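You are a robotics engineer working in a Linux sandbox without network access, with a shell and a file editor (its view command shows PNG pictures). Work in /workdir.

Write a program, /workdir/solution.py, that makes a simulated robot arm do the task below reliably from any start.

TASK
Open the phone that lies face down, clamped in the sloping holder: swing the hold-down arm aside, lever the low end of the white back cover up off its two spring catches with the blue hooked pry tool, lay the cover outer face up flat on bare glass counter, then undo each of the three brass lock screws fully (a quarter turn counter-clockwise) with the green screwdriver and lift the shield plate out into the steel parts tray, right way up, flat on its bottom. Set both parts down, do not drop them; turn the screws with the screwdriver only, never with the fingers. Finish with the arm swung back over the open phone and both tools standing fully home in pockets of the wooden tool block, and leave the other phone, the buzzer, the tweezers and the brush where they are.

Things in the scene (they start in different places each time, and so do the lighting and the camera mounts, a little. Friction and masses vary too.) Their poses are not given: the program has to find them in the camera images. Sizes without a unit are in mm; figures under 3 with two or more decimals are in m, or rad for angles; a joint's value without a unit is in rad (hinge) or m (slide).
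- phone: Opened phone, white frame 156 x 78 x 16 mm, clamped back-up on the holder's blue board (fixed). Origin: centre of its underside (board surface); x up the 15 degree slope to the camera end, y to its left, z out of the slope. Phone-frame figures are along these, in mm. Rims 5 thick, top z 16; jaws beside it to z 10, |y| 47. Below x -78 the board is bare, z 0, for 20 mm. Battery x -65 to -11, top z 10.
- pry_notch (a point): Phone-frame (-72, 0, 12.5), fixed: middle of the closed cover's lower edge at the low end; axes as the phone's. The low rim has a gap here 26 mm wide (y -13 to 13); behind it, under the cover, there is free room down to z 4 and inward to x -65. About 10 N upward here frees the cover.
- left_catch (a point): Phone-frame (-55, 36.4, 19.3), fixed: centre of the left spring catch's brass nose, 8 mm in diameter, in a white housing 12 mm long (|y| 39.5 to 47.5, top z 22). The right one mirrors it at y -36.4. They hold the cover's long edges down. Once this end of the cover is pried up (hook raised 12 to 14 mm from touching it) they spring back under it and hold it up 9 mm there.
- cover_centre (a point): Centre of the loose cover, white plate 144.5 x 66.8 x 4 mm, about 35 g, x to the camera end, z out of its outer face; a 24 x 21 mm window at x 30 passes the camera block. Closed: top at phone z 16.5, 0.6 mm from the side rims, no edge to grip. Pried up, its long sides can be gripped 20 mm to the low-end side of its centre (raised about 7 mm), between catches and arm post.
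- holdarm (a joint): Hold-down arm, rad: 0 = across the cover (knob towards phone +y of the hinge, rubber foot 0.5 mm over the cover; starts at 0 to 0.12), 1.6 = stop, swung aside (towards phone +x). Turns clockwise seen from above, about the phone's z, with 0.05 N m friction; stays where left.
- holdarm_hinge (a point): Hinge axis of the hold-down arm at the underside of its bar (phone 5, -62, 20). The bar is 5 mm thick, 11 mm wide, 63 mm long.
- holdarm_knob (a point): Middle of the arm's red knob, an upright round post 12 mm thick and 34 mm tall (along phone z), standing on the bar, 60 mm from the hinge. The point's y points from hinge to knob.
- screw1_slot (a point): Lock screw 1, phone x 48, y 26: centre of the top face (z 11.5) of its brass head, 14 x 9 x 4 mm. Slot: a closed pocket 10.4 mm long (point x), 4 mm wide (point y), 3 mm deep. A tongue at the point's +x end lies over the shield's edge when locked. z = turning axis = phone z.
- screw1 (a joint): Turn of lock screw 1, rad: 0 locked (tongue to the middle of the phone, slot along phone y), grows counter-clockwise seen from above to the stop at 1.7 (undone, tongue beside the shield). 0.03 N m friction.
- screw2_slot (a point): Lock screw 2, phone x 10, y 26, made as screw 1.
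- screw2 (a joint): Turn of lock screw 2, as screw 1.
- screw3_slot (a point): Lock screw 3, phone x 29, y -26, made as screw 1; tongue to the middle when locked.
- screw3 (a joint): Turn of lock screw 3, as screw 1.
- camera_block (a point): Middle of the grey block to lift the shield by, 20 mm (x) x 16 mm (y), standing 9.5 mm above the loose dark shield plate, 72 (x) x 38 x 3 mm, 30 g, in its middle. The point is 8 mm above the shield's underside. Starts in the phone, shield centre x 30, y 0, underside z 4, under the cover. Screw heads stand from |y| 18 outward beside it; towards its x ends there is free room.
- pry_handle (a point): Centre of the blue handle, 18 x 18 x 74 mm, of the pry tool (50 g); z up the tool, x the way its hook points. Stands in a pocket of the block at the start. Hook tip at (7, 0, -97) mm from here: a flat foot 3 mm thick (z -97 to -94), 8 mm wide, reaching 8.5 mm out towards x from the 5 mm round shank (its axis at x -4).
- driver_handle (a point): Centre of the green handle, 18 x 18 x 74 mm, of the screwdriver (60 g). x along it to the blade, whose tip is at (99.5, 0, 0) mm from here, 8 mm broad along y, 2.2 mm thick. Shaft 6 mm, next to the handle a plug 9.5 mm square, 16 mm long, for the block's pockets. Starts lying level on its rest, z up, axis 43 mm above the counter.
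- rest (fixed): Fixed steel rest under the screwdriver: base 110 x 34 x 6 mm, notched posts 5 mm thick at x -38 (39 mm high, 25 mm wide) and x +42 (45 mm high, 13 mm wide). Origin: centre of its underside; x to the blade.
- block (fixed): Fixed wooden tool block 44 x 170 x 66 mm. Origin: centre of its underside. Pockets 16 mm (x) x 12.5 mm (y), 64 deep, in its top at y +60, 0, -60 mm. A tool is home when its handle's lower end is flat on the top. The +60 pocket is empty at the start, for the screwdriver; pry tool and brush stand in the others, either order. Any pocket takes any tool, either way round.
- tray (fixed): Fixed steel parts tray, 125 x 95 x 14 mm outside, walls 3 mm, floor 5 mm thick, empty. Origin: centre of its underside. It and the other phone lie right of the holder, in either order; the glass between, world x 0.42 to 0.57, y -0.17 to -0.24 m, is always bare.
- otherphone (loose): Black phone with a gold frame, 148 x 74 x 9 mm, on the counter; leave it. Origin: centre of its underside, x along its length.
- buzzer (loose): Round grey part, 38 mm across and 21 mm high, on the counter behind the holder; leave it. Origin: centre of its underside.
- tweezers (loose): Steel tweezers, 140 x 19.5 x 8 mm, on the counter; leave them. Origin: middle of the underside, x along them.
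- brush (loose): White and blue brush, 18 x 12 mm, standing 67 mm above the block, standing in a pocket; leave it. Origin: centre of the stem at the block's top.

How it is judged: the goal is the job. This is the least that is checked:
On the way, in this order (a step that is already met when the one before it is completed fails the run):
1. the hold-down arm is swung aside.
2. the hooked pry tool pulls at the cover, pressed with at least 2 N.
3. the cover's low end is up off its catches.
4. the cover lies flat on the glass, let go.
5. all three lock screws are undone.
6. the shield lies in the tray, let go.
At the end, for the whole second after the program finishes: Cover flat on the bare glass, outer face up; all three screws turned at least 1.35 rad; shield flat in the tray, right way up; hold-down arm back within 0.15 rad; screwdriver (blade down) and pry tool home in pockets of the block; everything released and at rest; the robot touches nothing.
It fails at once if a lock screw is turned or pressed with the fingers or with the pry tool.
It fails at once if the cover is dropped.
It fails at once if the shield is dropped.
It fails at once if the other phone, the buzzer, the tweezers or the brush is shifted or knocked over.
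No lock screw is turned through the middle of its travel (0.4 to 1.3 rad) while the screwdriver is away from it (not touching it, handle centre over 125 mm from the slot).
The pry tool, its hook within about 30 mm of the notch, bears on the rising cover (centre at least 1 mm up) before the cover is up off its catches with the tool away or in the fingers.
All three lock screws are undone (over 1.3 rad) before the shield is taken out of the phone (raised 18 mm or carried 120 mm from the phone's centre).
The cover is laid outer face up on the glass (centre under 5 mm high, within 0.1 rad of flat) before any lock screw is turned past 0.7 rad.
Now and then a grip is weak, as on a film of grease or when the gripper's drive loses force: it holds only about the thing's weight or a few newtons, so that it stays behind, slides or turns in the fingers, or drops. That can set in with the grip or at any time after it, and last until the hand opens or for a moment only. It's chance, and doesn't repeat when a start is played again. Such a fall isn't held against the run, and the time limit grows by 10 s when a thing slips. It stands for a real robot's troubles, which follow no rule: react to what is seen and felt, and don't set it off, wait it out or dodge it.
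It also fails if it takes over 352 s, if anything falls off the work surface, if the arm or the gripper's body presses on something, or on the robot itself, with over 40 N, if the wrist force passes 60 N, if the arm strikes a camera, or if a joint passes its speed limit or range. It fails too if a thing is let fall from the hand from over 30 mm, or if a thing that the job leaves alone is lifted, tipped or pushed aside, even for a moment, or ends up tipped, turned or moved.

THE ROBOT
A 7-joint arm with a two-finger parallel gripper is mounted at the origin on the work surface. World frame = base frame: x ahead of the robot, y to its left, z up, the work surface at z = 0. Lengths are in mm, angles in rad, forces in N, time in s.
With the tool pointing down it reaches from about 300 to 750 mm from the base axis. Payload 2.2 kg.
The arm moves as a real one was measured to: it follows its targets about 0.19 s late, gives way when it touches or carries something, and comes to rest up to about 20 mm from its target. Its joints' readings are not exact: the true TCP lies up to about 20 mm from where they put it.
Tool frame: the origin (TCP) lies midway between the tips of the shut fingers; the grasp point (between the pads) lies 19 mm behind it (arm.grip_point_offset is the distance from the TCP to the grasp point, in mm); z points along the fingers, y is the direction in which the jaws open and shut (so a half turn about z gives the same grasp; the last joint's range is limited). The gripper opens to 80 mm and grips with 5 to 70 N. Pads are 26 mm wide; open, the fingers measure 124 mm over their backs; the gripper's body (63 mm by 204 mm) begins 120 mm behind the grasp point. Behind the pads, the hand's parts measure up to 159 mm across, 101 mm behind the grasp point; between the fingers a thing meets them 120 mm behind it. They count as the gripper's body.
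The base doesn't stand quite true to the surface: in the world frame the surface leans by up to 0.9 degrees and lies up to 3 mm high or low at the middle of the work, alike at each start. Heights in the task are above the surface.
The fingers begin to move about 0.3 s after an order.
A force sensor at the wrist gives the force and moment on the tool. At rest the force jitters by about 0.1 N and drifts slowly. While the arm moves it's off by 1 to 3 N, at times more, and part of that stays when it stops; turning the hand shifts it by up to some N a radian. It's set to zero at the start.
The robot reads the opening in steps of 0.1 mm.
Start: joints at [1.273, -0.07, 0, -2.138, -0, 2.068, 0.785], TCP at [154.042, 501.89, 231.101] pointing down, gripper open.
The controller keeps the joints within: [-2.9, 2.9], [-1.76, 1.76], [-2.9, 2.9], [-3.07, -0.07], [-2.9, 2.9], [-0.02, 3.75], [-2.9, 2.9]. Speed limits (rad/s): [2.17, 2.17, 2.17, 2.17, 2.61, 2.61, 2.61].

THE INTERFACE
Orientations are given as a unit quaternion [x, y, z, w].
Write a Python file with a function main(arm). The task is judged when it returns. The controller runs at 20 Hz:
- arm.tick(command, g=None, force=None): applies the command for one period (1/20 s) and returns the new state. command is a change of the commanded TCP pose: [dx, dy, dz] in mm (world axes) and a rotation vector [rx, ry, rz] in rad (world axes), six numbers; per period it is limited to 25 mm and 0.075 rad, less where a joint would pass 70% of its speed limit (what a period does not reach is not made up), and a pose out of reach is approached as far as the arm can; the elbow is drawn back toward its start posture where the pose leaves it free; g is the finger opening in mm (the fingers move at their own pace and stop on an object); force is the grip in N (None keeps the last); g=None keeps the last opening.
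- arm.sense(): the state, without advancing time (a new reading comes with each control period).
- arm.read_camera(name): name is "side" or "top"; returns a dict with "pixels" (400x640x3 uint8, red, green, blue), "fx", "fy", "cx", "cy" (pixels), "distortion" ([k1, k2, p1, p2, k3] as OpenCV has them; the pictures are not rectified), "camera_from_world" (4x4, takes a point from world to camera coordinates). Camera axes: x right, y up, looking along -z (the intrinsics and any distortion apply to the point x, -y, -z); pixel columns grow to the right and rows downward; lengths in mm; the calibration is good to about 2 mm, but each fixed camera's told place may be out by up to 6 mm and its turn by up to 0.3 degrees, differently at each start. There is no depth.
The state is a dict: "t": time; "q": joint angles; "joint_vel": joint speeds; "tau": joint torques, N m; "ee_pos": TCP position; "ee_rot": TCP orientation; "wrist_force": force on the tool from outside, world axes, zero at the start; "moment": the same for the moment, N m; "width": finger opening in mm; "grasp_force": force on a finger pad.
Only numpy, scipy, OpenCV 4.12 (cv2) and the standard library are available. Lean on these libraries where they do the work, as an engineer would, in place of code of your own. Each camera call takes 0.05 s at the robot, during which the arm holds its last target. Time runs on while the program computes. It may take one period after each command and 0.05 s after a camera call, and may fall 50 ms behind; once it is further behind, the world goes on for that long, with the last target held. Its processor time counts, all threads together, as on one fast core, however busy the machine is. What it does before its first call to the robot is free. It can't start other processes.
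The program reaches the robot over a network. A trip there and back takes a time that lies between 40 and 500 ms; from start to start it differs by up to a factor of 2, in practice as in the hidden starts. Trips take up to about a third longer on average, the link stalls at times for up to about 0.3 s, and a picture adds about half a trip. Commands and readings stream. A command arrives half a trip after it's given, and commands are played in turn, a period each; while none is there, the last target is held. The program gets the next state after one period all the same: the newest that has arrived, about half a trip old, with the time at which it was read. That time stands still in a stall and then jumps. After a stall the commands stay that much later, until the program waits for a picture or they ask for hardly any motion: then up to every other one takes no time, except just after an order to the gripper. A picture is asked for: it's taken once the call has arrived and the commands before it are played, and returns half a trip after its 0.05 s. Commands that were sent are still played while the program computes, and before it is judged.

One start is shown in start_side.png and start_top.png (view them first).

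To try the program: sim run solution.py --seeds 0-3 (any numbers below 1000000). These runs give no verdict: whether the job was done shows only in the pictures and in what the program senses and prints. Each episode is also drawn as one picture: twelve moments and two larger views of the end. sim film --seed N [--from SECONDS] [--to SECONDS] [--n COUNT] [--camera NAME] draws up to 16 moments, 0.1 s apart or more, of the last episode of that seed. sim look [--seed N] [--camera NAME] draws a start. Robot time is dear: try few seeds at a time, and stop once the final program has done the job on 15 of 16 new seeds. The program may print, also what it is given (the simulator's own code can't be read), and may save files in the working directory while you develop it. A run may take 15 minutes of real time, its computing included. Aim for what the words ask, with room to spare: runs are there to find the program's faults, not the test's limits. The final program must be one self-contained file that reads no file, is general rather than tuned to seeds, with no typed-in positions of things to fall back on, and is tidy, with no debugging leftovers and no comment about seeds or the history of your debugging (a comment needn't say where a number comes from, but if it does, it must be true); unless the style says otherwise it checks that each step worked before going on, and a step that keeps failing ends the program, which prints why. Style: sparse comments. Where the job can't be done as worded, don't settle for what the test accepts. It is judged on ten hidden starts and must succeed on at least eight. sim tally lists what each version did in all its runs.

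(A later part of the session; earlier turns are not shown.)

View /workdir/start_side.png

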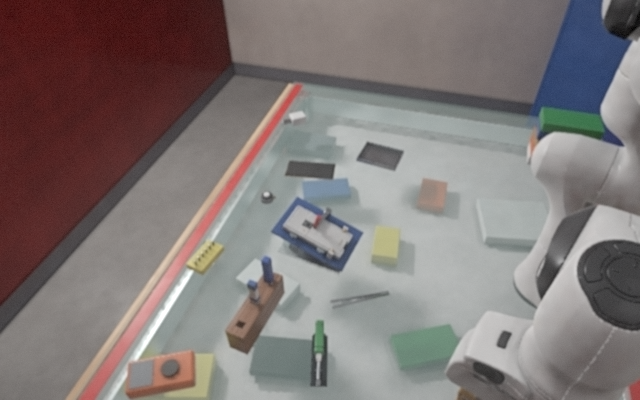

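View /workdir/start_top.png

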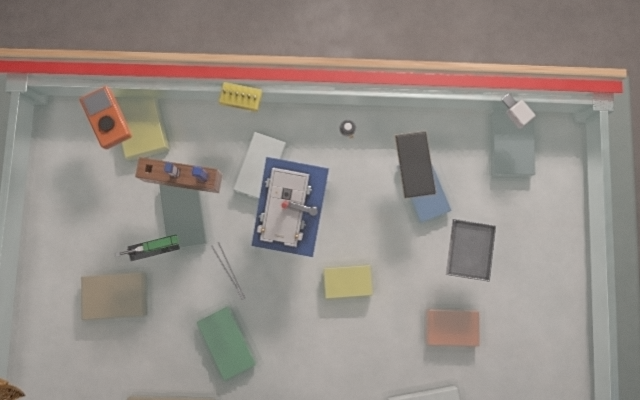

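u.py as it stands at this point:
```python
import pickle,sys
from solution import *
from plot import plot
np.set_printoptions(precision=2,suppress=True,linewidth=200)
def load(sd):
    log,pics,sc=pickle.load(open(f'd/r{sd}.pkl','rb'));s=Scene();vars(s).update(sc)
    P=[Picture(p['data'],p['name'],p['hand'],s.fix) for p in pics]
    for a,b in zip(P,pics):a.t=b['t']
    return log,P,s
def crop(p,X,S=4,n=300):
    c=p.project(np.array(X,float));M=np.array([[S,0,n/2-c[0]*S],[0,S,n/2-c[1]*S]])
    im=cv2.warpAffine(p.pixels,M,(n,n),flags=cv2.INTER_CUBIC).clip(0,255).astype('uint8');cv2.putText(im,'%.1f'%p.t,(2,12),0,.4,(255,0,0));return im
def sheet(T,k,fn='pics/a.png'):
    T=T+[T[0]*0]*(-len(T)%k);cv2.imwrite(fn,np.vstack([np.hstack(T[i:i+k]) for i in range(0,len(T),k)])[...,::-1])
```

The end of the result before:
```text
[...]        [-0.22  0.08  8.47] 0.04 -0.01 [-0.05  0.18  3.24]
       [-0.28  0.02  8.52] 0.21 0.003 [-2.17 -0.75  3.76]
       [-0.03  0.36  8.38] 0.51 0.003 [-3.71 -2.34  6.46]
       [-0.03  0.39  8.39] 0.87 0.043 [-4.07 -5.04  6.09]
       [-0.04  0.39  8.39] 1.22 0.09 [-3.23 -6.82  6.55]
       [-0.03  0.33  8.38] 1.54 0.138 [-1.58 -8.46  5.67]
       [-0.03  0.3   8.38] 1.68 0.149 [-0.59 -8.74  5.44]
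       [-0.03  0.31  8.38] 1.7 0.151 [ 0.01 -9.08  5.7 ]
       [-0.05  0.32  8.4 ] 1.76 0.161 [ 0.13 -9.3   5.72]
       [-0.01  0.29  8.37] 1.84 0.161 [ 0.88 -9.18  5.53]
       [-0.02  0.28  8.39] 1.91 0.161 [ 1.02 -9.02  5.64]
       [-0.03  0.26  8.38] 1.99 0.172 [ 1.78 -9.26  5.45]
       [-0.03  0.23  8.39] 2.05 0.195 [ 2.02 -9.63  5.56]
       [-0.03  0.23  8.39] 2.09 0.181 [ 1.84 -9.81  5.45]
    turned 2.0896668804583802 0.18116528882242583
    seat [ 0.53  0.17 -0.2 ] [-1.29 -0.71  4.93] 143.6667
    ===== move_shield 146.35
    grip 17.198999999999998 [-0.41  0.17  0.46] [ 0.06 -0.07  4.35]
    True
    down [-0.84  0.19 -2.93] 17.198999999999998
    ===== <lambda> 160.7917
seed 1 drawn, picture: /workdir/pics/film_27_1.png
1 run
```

```bash
cd /workdir; python3 - <<'E'
from u import *
log,P,s=load(1);G=lambda k:np.array([l[k] for l in log]);t=G('t')
print([(p.name,p.t) for p in P])
T=[crop(p,s.phone[:3,3],5,500) for p in P[-6:]]+[crop(P[-2],s.tray[:3,3],5,500),crop(P[-1],s.block[:3,3],4,500),crop(P[-2],(490,-203,0),5,500)]
sheet(T,3)
m=(t>104)&(t<114)
plot(t[m],[('q7',np.c_[G('q')[m,6],G('qr')[m,6],G('qc')[m,6]]),('tau7',G('tau')[m,6]),('M',G('moment')[m]@s.phone[:3,:3]),('w',G('width')[m]),('gf',G('grasp_force')[m])],'pics/p0.png',H=200)
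E
```

View /workdir/pics/a.png

View /workdir/pics/p0.png

```text
[('top', 0.4417), ('side', 0.4417), ('top', 3.65), ('top', 5.6667), ('side', 8.4417), ('top', 48.9333), ('side', 48.9333), ('side', 60.7917), ('top', 75.2583), ('side', 75.2583), ('top', 81.6667), ('side', 81.6667), ('top', 146.35), ('side', 146.35), ('top', 160.7917), ('side', 160.7917), ('top', 172.25), ('side', 172.25)]
```

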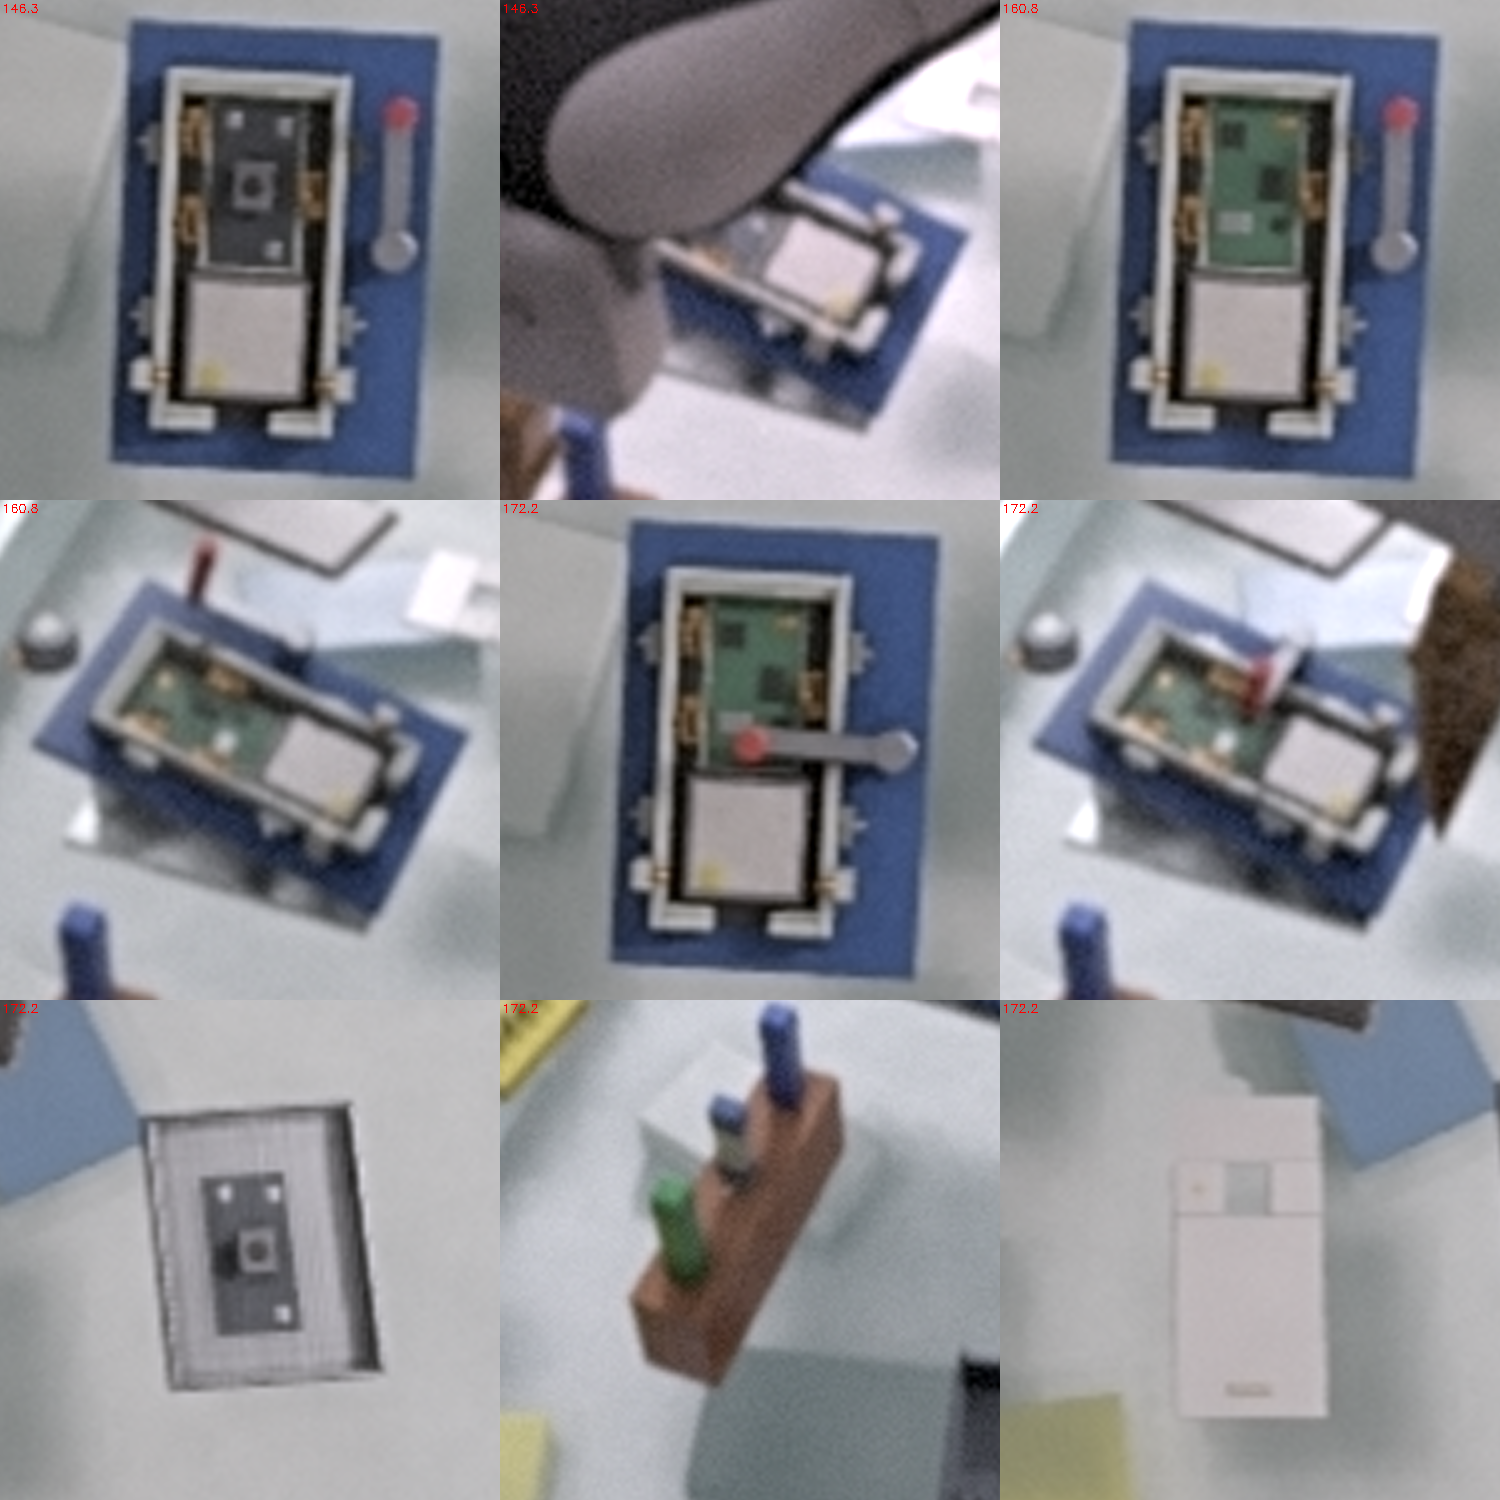

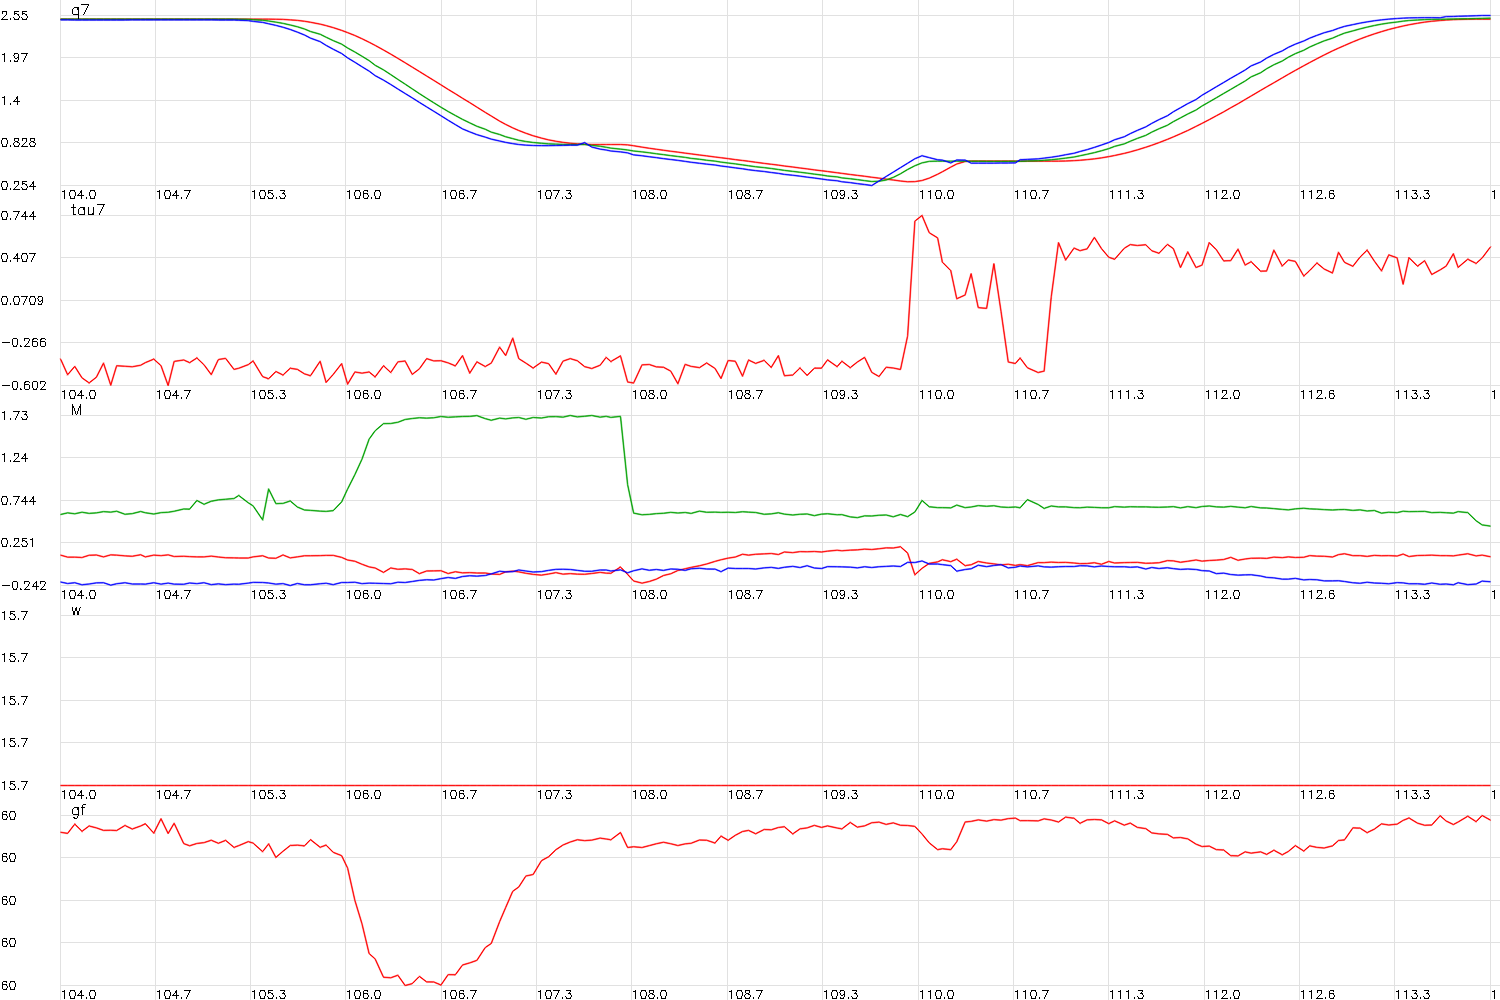

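```bash
cd /workdir; cat > src/t2.py <<'E'

def run(self):
    self.survey();self.swing(1.62)
    r, s = self.robot, self.scene
    home = self.draw(self.pocket(s.pry_pocket, 60), 60);P = s.phone
    self.carry(home @ at(z=150), P @ at(-89, 0, 90), P @ at(-89, 0, 9));r.settle(1.5)
    floor = self.feel(-EZ, 20)[2];x=None
    for v in (3,20,60,60,130,130):
        self.carry(P @ at(-85, 0, floor + 5.5));r.settle()
        if x is None:x = self.feel(EX, 20)[0] - 1.8
        self.carry(P @ at(x, 0, floor + 5.5),speed=20);r.settle();r.wait(.3);r.tare();o=[]
        for k in range(int(17/v/DT)+12):
            r.step(self.hand_for(P @ at(x, 0, floor + min(22.5,5.5+v*DT*k))))
            z=(inv(P) @ self.held())[2, 3] - floor
            if r.fresh and 7<z<21:o.append('%.1f:%.1f'%(z,-r.force(1)@P[:3,2]))
        print(v,' '.join(o[::2] if v==3 else o))
        self.carry(P @ at(x - 1, 0, floor + 15), speed=20);self.carry(P @ at(-89, 0, floor + 15));self.carry(P @ at(-89, 0, floor + 36));self.carry(P @ at(-66, 0, floor + 33));r.settle()
        self.feel(-EZ,25,12,10);self.carry(P @ at(-66, 0, floor + 25));self.carry(P @ at(-88, 0, floor + 25))
Job.run=run
E
cat src/a_robot.py src/b_vision.py src/c_task.py src/t2.py > t.py; sim run t.py --seeds 2-4
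```

```text
seed 2: ran (104.8 s, 0.83 s of it while the program computed)
  peaks (forces smoothed over 0.04 s; joint_speed as a share of its limit): {'wrist_N': 13.16, 'joint_speed': 0.58}
  printed:
    grip 15.729 [ 0.16447424  0.12320246 -0.08444562] [-0.05220952  0.0289721  -0.13895884 -0.00028567  0.00030181 -0.00155475]
    feel [-0. -0. -1.] [-89.05976453   0.13599116   1.03898134] [-0.72508759 -0.02208812  5.93414184] 29.475
    feel [1. 0. 0.] [-71.76232142   0.12355092   5.64866911] [-1.1068     -0.03287276  0.27615695] 33.1833
    3 7.1:-0.1 7.2:0.1 7.2:-0.1 7.1:0.2 7.1:0.2 7.2:0.1 7.5:0.4 8.3:-0.2 9.1:0.1 9.8:-0.0 10.1:0.4 10.2:0.6 10.2:0.5 10.1:0.4 10.1:0.2 10.1:0.6 10.4:1.0 10.7:1.8 10.7:1.7 10.9:2.2 10.9:2.3 10.9:2.3 10.9:2.6 11.0:2.3 11.1:2.4 11.4:2.4 11.7:2.2 12.3:2.0 13.1:1.2 13.9:1.5 14.5:0.8 15.0:0.8 15.4:0.9 15.7:0.8 15.9:1.0 16.2:0.9 16.6:0.7 17.0:0.6 17.5:0.0 18.1:0.1 18.8:-0.1 19.3:-0.3 19.6:0.3 19.8:0.2 20.0:0.3 20.1:0.3 20.4:0.4 20.8:0.4
    feel [-0. -0. -1.] [-60.70075225   0.20193116  20.56852404] [-2.1376241  -0.09263452 10.38236957] 46.7833
    20 7.5:-0.1 8.8:-0.2 9.8:-0.2 11.1:0.4 12.5:-0.6 13.4:0.9 14.2:0.2 15.1:0.8 16.0:0.4 16.6:0.4 17.8:-0.1 18.8:-0.2 19.8:0.6 20.9:0.4
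    feel [-0. -0. -1.] [-60.85260914   0.18164096  20.57696428] [-1.60524269  0.10894101 10.10527557] 58.1833
    60 7.9:0.7 9.6:0.2 16.8:0.6 20.8:-1.3 21.0:0.8
    feel [-0. -0. -1.] [-61.26134467   0.13039294  20.61005008] [-1.71170446 -0.08850279  9.83855061] 69.3917
    60 7.1:0.8 9.9:0.4 13.7:2.3 16.0:0.8 20.7:-0.8
    feel [-0. -0. -1.] [-60.52024151   0.23321819  20.55932584] [-2.14346737 -0.20862914 10.40701287] 80.225
    130 7.8:1.5 13.6:-0.3 15.5:0.4 16.7:0.1 17.4:0.5
    feel [-0. -0. -1.] [-60.53678612   0.19459414  20.54618363] [-2.15092126  0.03872075 11.25764769] 91.4833
    130 9.3:1.3 12.7:0.1 16.7:-1.7 18.1:-0.4
    feel [-0. -0. -1.] [-60.85874836   0.2166454   20.59307708] [-1.59810619 -0.18923321  9.99334219] 102.4417
seed 3: ran (104.96 s, 0.86 s of it while the program computed)
  peaks (forces smoothed over 0.04 s; joint_speed as a share of its limit): {'wrist_N': 12.75, 'joint_speed': 0.58}
  printed:
    grip 15.729 [ 0.13319663 -0.01851848  0.10395331] [ 1.57403435e-01  1.23172840e-01 -1.91002470e-01  1.32534769e-04
     -1.15161980e-04 -2.18770235e-03]
    feel [-0. -0. -1.] [-89.30552998   0.35298118   0.93851922] [-1.02433084 -0.26841408  5.04358959] 29.125
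    feel [1. 0. 0.] [-71.4837758    0.22861946   5.38459202] [-1.2168981  -0.10204233 -0.17474405] 31.9583
    3 7.1:0.3 7.4:0.2 7.6:0.1 8.0:0.0 8.3:0.3 8.5:-0.1 8.9:0.1 9.2:-0.1 9.5:0.1 9.8:0.3 9.9:0.5 10.1:0.4 10.2:0.8 10.3:0.9 10.4:0.9 10.5:0.9 10.6:1.6 10.6:1.7 10.7:1.7 10.8:1.9 10.8:2.2 10.9:2.2 10.9:2.5 11.0:2.5 11.1:2.6 11.4:2.6 11.7:2.3 12.3:1.4 13.1:1.0 13.9:0.7 14.6:1.0 15.1:0.8 15.5:0.8 15.7:1.1 15.9:0.9 16.2:1.0 16.6:0.8 17.0:0.3 17.6:0.3 18.3:-0.0 19.0:-0.1 19.4:0.1 19.8:0.3 19.9:0.4 20.1:0.4 20.2:0.1 20.6:0.4 20.9:0.5
    feel [-0. -0. -1.] [-60.50836006   1.74356454  20.4891297 ] [-1.47550458 -0.35650032 10.56254199] 45.5
    20 7.6:0.4 8.8:0.1 9.6:0.0 11.1:-0.0 12.2:-0.4 13.1:0.4 14.2:0.6 15.0:1.2 15.7:1.3 16.1:1.3 17.3:0.3 18.3:0.1 19.3:0.6 20.6:0.6
    feel [-0. -0. -1.] [-60.23777225   1.47656606  20.4668798 ] [-1.49118606 -0.49378275 10.39088314] 57.5667
    60 8.5:0.7 11.4:-0.8 15.0:0.4 18.8:-0.5
    feel [-0. -0. -1.] [-60.21321517   1.44827497  20.4688291 ] [-1.38398531 -0.41085025 10.86126253] 69.0583
    60 7.2:1.0 11.4:0.8 15.1:2.0 18.3:0.2
    feel [-0. -0. -1.] [-60.12665233   1.70265631  20.45990656] [-1.79311158 -0.33119198 10.81462243] 79.7167
    130 7.3:1.9 12.6:-0.4 15.2:-0.4 17.9:0.2 20.7:-0.4
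    feel [-0. -0. -1.] [-60.47908748   1.3965364   20.48677541] [-1.4159559  -0.35723031 10.22574033] 91.3167
    130 8.0:1.1 12.9:-1.5 15.0:0.4 16.6:0.3 17.6:0.0
    feel [-0. -0. -1.] [-60.15976354   1.54038658  20.46239531] [-1.2936705  -0.31302845 10.36714718] 102.625
seed 4: ran (98.41 s, 0.84 s of it while the program computed)
  peaks (forces smoothed over 0.04 s; joint_speed as a share of its limit): {'wrist_N': 14.63, 'joint_speed': 0.58}
  printed:
    grip 15.729 [0.09803483 0.01106575 0.13319816] [ 5.98316308e-02  1.35711255e-01 -3.11731777e-01  1.00323237e-04
      2.21985179e-04 -1.64411843e-03]
    feel [-0. -0. -1.] [-88.38200511   0.22975699   0.69860598] [-0.70009571  0.02959018  2.36738504] 28.15
    feel [1. 0. 0.] [-7.11214975e+01  6.98527942e-02  4.96525499e+00] [-1.43837582  0.05294584  0.27557763] 31.0333
    3 7.1:-0.1 7.4:0.0 7.8:-0.4 8.3:0.2 8.6:0.0 8.9:-0.1 9.2:-0.2 9.5:0.1 10.1:0.6 10.1:0.5 10.1:0.3 10.2:0.6 10.3:0.8 10.4:1.0 10.5:1.1 10.5:1.5 10.6:1.6 10.7:2.0 10.7:2.2 10.8:2.2 10.9:2.6 10.9:2.5 11.0:2.9 11.1:2.6 11.4:2.6 11.7:2.3 12.5:1.4 13.2:1.1 14.0:1.0 14.7:1.1 15.2:0.8 15.5:1.0 15.8:0.9 16.1:0.7 16.4:1.1 16.7:0.6 17.1:0.7 17.6:0.6 18.3:0.6 19.0:0.5 19.3:0.0 20.0:0.4 20.2:0.3 20.4:0.2 20.7:0.1
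    feel [-0. -0. -1.] [-62.25555604   0.19300238  20.24290162] [-2.36680805 -0.23362914 10.92607258] 43.85
    20 7.8:0.1 9.0:0.4 10.0:0.1 11.5:0.2 12.7:0.3 13.8:1.1 14.7:1.2 15.5:1.1 16.2:0.9 17.0:0.4 17.9:0.6 19.0:0.1 20.1:0.1
    feel [-0. -0. -1.] [-62.25867413   0.40564371  20.25305164] [-2.22544407 -0.25199677 10.31684839] 54.55
    60 8.8:0.9 11.7:0.7 15.1:1.7 18.1:0.0
    feel [-0. -0. -1.] [-63.20220871   0.75238402  20.25700845] [-2.47705325  0.1608772  10.65370246] 64.7
    60 8.0:1.0 10.7:0.6 14.2:2.1 17.9:-0.0
    feel [-0. -0. -1.] [-62.97538331   0.46882571  20.23399627] [-2.65312802  0.14473512 10.78915222] 75.9
    130 8.6:0.5 10.8:0.6 14.4:0.2 15.4:0.4 16.2:0.7 16.5:0.6 16.9:0.9
    feel [-0. -0. -1.] [-62.94104153   0.53706176  20.2527818 ] [-2.26194211e+00 -8.86848536e-03  1.02211905e+01] 86.1
    130 8.5:1.4 12.0:-0.6 14.8:-0.5 16.1:0.4 16.7:0.2 16.9:-0.0 16.9:-0.1
    feel [-0. -0. -1.] [-62.96014578   0.61994678  20.24961465] [-2.71983752 -0.23110591 11.1383715 ] 96.15
seed 2 drawn, picture: /workdir/pics/film_30_2.png
seed 3 drawn, picture: /workdir/pics/film_30_3.png
seed 4 drawn, picture: /workdir/pics/film_30_4.png
3 run
```

```bash
cd /workdir; python3 - <<'E'
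from u import *
log,P,s=load(1);G=lambda k:np.array([l[k] for l in log]);t=G('t')
for l in log:
    if 'move_shield' in l['tag'] and 'touch' in l['tag']:print(l['t'],(inv(s.tray)@l['P'])[:3,3],l['wrist_force']-l['zero'][:3],l['width'],round(l['grasp_force'],1))
for a,b,ax in((98,100.5,0),(100.6,102,1)):
  for l in log:
    if a<l['t']<b:print(l['t'],apply(inv(s.phone)@l['P'],[0,0,88.6]),s.phone[:3,:3].T@(l['wrist_force']-l['zero'][:3]),s.phone[:3,:3].T@(l['moment']-l['zero'][3:]))
plot(t,[('w',G('width')),('gf',G('grasp_force')),('F',G('wrist_force'))],'pics/p0.png',H=250)
T=[]
for sd in(0,1):
    log,P,s=load(sd);T+=[crop(p,s.phone[:3,3],6,500) for p in P[5:7]]+[crop(P[7],P[7].hand[:3,3],6,500)]
sheet(T,3)
E
```

View /workdir/pics/a.png

```text
156.1417 [ 0.24 -0.9  18.96] [ 0.26  0.08 -0.13] 17.198999999999998 30.0
156.2 [ 0.08 -0.83 18.9 ] [ 0.17  0.13 -0.12] 17.198999999999998 30.0
156.2417 [ 0.   -0.78 18.85] [ 0.23  0.28 -0.14] 17.198999999999998 30.0
156.2833 [-0.04 -0.72 18.79] [ 0.25  0.03 -0.16] 17.198999999999998 30.0
156.35 [-0.07 -0.63 18.74] [0.17 0.19 0.07] 17.198999999999998 30.0
156.3917 [-0.11 -0.58 18.69] [0.39 0.11 0.17] 17.198999999999998 30.0
156.4333 [-0.17 -0.5  18.59] [0.33 0.1  0.25] 17.198999999999998 30.0
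156.4917 [-0.34 -0.21 18.31] [ 0.09 -0.18  0.03] 17.198999999999998 30.0
156.5417 [-0.52  0.02 17.99] [0.25 0.23 0.16] 17.198999999999998 30.0
156.5917 [-0.65  0.17 17.65] [ 0.21 -0.02 -0.06] 17.198999999999998 30.0
156.6417 [-0.78  0.26 17.27] [ 0.5   0.04 -0.19] 17.198999999999998 30.0
156.7 [-0.88  0.31 16.81] [ 0.37 -0.16 -0.23] 17.198999999999998 30.0
156.7417 [-0.94  0.33 16.41] [0.51 0.02 0.34] 17.198999999999998 30.0
156.7917 [-0.98  0.39 15.89] [0.44 0.06 0.5 ] 17.198999999999998 30.0
156.85 [-1.03  0.38 15.22] [ 0.2  -0.13  0.33] 17.198999999999998 30.0
156.8917 [-1.07  0.4  14.71] [0.14 0.22 0.06] 17.198999999999998 30.0
156.9333 [-1.06  0.39 14.2 ] [ 0.34 -0.04  0.14] 17.198999999999998 30.0
156.9917 [-1.04  0.4  13.47] [ 0.44  0.   -0.5 ] 17.198999999999998 30.0
157.0417 [-1.07  0.39 12.82] [ 0.53  0.06 -0.33] 17.198999999999998 30.0
157.0833 [-1.08  0.38 12.29] [0.1  0.02 0.11] 17.198999999999998 30.0
157.15 [-1.1   0.41 11.43] [ 0.37 -0.56 -0.  ] 17.198999999999998 30.0
157.1833 [-1.11  0.4  11.02] [ 0.37 -0.52 -0.07] 17.198999999999998 30.0
157.2333 [-1.11  0.4  10.4 ] [ 0.29  0.03 -0.07] 17.198999999999998 30.0
157.2917 [-1.13  0.43  9.68] [ 0.1  -0.41 -0.2 ] 17.198999999999998 30.0
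157.3417 [-1.15  0.42  9.07] [ 0.42 -0.06 -0.15] 17.198999999999998 30.0
157.3917 [-1.15  0.43  8.49] [ 0.64 -0.02 -0.31] 17.198999999999998 30.0
157.4417 [-1.17  0.42  7.89] [ 0.05  0.19 -0.48] 17.198999999999998 30.0
157.4917 [-1.18  0.43  7.31] [ 0.37 -0.13 -0.12] 17.198999999999998 30.0
157.5417 [-1.19  0.43  6.71] [ 0.33  0.05 -0.04] 17.198999999999998 30.0
157.5917 [-1.01  0.25  6.66] [ 0.56 -0.07  0.19] 17.198999999999998 30.0
157.6417 [-0.84  0.18  6.57] [-0.7   0.41  3.72] 17.198999999999998 30.0
157.6917 [-0.76  0.1   6.57] [-0.03  0.19  2.62] 17.198999999999998 30.0
98.0167 [67.01 25.08 13.18] [0.09 0.1  0.22] [ 0.    0.   -0.01]
98.0667 [67.02 25.1  13.2 ] [ 0.   -0.01  0.18] [-0.02  0.    0.01]
98.1167 [67.02 25.09 13.19] [0.14 0.06 0.23] [-0.    0.    0.01]
98.1667 [67.14 25.11 13.26] [0.23 0.07 0.17] [ 0.   -0.    0.01]
98.2167 [67.41 25.1  13.37] [ 0.09 -0.23  0.16] [0.01 0.01 0.  ]
98.2583 [67.83 25.15 13.5 ] [0.13 0.11 0.24] [-0.01  0.01  0.01]
98.3167 [68.38 25.14 13.65] [ 0.18 -0.04  0.13] [-0.    0.01  0.01]
98.3667 [68.81 25.13 13.77] [0.1  0.03 0.34] [-0.    0.    0.01]
98.425 [69.27 25.15 13.85] [0.23 0.22 0.08] [-0.02  0.01  0.  ]
98.4667 [69.59 25.15 13.89] [ 0.15 -0.07  0.26] [-0.   -0.02 -0.02]
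98.5167 [69.98 25.13 13.92] [0.38 0.05 0.2 ] [-0.01  0.    0.02]
98.5667 [70.37 25.13 13.92] [0.6  0.02 0.15] [ 0.   -0.01  0.01]
98.6167 [70.73 25.16 13.9 ] [ 0.39 -0.03  0.23] [-0.01 -0.01  0.  ]
98.6667 [71.15 25.15 13.91] [ 0.25 -0.13  0.15] [ 0.01 -0.01  0.  ]
98.7083 [71.46 25.13 13.89] [0.18 0.16 0.47] [ 0.   -0.02  0.02]
98.7667 [71.94 25.15 13.88] [ 0.1  -0.18  0.44] [-0.01  0.    0.02]
98.8167 [72.32 25.12 13.86] [-0.2   0.1  -0.09] [-0.02  0.   -0.  ]
98.8667 [72.72 25.11 13.84] [ 0.09 -0.28 -0.05] [ 0.   -0.01  0.  ]
98.9167 [73.13 25.12 13.84] [ 0.03 -0.1   0.15] [-0.02 -0.   -0.  ]
98.9583 [73.22 25.11 13.79] [-0.18 -0.11  0.24] [-0.03  0.06  0.03]
99.0083 [73.22 25.11 13.7 ] [-0.3  -0.06  0.31] [0.01 0.14 0.01]
99.0667 [73.26 25.09 13.65] [-0.35 -0.1   0.16] [-0.01  0.17 -0.01]
99.125 [73.27 25.09 13.56] [-0.13 -0.05  0.33] [-0.01  0.21  0.  ]
99.1667 [73.26 25.1  13.5 ] [-0.72 -0.19  0.41] [-0.02  0.26 -0.  ]
99.2083 [73.26 25.1  13.46] [-0.72  0.07  0.26] [-0.    0.28 -0.01]
99.2583 [73.28 25.09 13.4 ] [-0.8 -0.1  0.6] [-0.    0.32  0.01]
99.325 [73.34 25.08 13.37] [-0.83 -0.18  0.38] [-0.    0.36  0.  ]
99.375 [73.34 25.12 13.31] [-1.19 -0.05  0.55] [-0.01  0.4  -0.  ]
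99.4167 [73.33 25.12 13.26] [-0.86  0.1   0.56] [-0.01  0.42  0.02]
99.4667 [73.5  25.12 13.24] [-1.57  0.05  0.83] [-0.02  0.75  0.01]
99.5083 [73.47 25.14 13.09] [-1.73 -0.2   1.95] [-0.04  0.72  0.01]
99.5667 [73.57 25.15 13.11] [-2.36 -0.15  1.53] [-0.07  0.99  0.02]
99.6167 [73.54 25.18 13.09] [-2.13 -0.3   1.59] [-0.07  0.96  0.01]
99.6583 [73.31 25.16 12.98] [-1.81 -0.11  2.65] [-0.07  0.49  0.01]
99.7083 [73.6  25.1  13.02] [-2.58  0.1   3.45] [ 0.03  1.12 -0.01]
99.7667 [73.23 25.11 12.97] [-0.21  0.22  2.45] [-0.04  0.25  0.01]
99.825 [72.58 25.17 13.13] [1.01 0.08 0.79] [ 0.   -0.1   0.01]
99.85 [71.81 25.2  13.08] [ 0.4  -0.34  0.66] [-0.01 -0.07  0.  ]
99.9 [70.27 25.23 13.09] [ 0.02 -0.54  0.14] [-0.02 -0.02 -0.  ]
99.9667 [68.43 25.33 13.12] [-1.16 -0.02  0.32] [-0.    0.16 -0.01]
100.0167 [68.41 25.37 13.09] [ 0.66  0.35 -0.08] [ 0.03 -0.06 -0.  ]
100.0667 [68.47 25.28 13.07] [0.22 0.04 0.17] [-0.01  0.01  0.03]
100.1167 [68.46 25.17 13.06] [0.17 0.2  0.41] [ 0.01 -0.02 -0.  ]
100.1667 [68.48 25.13 13.07] [0.34 0.02 0.26] [-0.   -0.02  0.02]
100.2167 [68.47 25.07 13.06] [ 0.29 -0.07  0.23] [-0.01  0.02  0.01]
100.2667 [68.39 25.02 13.03] [0.27 0.07 0.09] [ 0.   -0.03 -0.01]
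100.3167 [68.16 24.97 13.01] [0.24 0.12 0.06] [ 0.   -0.01  0.01]
100.3667 [67.83 24.97 12.94] [-0.08 -0.05  0.22] [ 0.   -0.03  0.  ]
100.4167 [67.61 24.92 12.94] [-0.07  0.    0.21] [-0.  0. -0.]
100.4667 [67.41 24.96 12.94] [-0.22 -0.07  0.01] [-0.01 -0.    0.01]
100.6167 [67.17 25.05 13.06] [ 0.05 -0.13  0.06] [-0.   -0.01  0.01]
100.675 [67.15 25.1  13.12] [-0.15  0.1   0.18] [-0.01  0.01  0.  ]
100.7167 [67.12 25.23 13.14] [ 0.   -0.05 -0.06] [-0.03 -0.01 -0.01]
100.7667 [67.1  25.48 13.16] [-0.02 -0.06 -0.12] [-0.02  0.    0.02]
100.8167 [67.09 25.89 13.19] [ 0.31 -0.11 -0.24] [-0.01 -0.    0.01]
100.8583 [67.01 26.32 13.18] [-0.02 -0.05 -0.26] [-0.01 -0.01  0.01]
100.9167 [66.96 26.89 13.18] [-0.24 -0.05  0.02] [-0.    0.01 -0.01]
100.95 [66.93 27.21 13.19] [0.12 0.09 0.18] [-0.01 -0.01  0.01]
101.0167 [66.87 27.82 13.21] [-0.03 -0.13  0.07] [-0.   -0.01  0.  ]
101.0667 [66.83 28.21 13.22] [ 0.08 -0.24  0.23] [-0.02 -0.01  0.  ]
101.1167 [66.81 28.32 13.21] [ 0.03 -0.42  0.28] [-0.21 -0.01  0.01]
101.1667 [66.84 28.27 13.23] [ 0.01 -0.37  0.34] [-0.14 -0.01  0.01]
101.2167 [66.82 28.34 13.22] [ 0.03 -0.31  0.22] [-0.22 -0.02  0.01]
101.2667 [66.81 28.35 13.21] [ 0.03 -0.56  0.21] [-0.23  0.01  0.01]
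101.3167 [66.83 28.37 13.23] [ 0.16 -0.96  0.2 ] [-0.28 -0.01  0.01]
101.3583 [66.84 28.4  13.24] [ 0.1  -0.8   0.27] [-0.34  0.    0.02]
101.4167 [66.85 28.42 13.25] [ 0.06 -1.08  0.04] [-0.4  -0.01  0.02]
101.475 [66.83 28.45 13.23] [-0.14 -1.32  0.01] [-0.43  0.01  0.01]
101.5167 [66.84 28.5  13.23] [ 0.2  -1.46 -0.1 ] [-0.49  0.02  0.01]
101.5667 [66.85 28.38 13.22] [-0.08 -0.74 -0.23] [-0.35  0.03 -0.  ]
101.6167 [66.95 27.5  13.21] [-0.12 -0.82  0.33] [-0.09  0.02 -0.01]
101.6667 [67.1  27.4  13.37] [-0.2  -0.25 -0.24] [-0.08 -0.01 -0.  ]
101.725 [67.46 28.29 14.51] [ 0.58  0.33 -0.93] [-0.07 -0.   -0.  ]
101.7667 [67.7  28.21 16.29] [ 0.44  0.45 -0.36] [0.04 0.   0.01]
101.8167 [67.87 27.69 19.18] [0.32 0.35 0.22] [ 0.01 -0.02  0.01]
101.8667 [67.9  26.9  22.18] [0.56 0.39 0.86] [-0.02 -0.01  0.01]
101.9167 [67.77 26.28 24.39] [ 0.74 -0.48  1.12] [-0.03 -0.06  0.01]
101.9667 [66.24 25.84 25.26] [ 0.88 -0.17  0.76] [-0.   -0.17  0.01]
```

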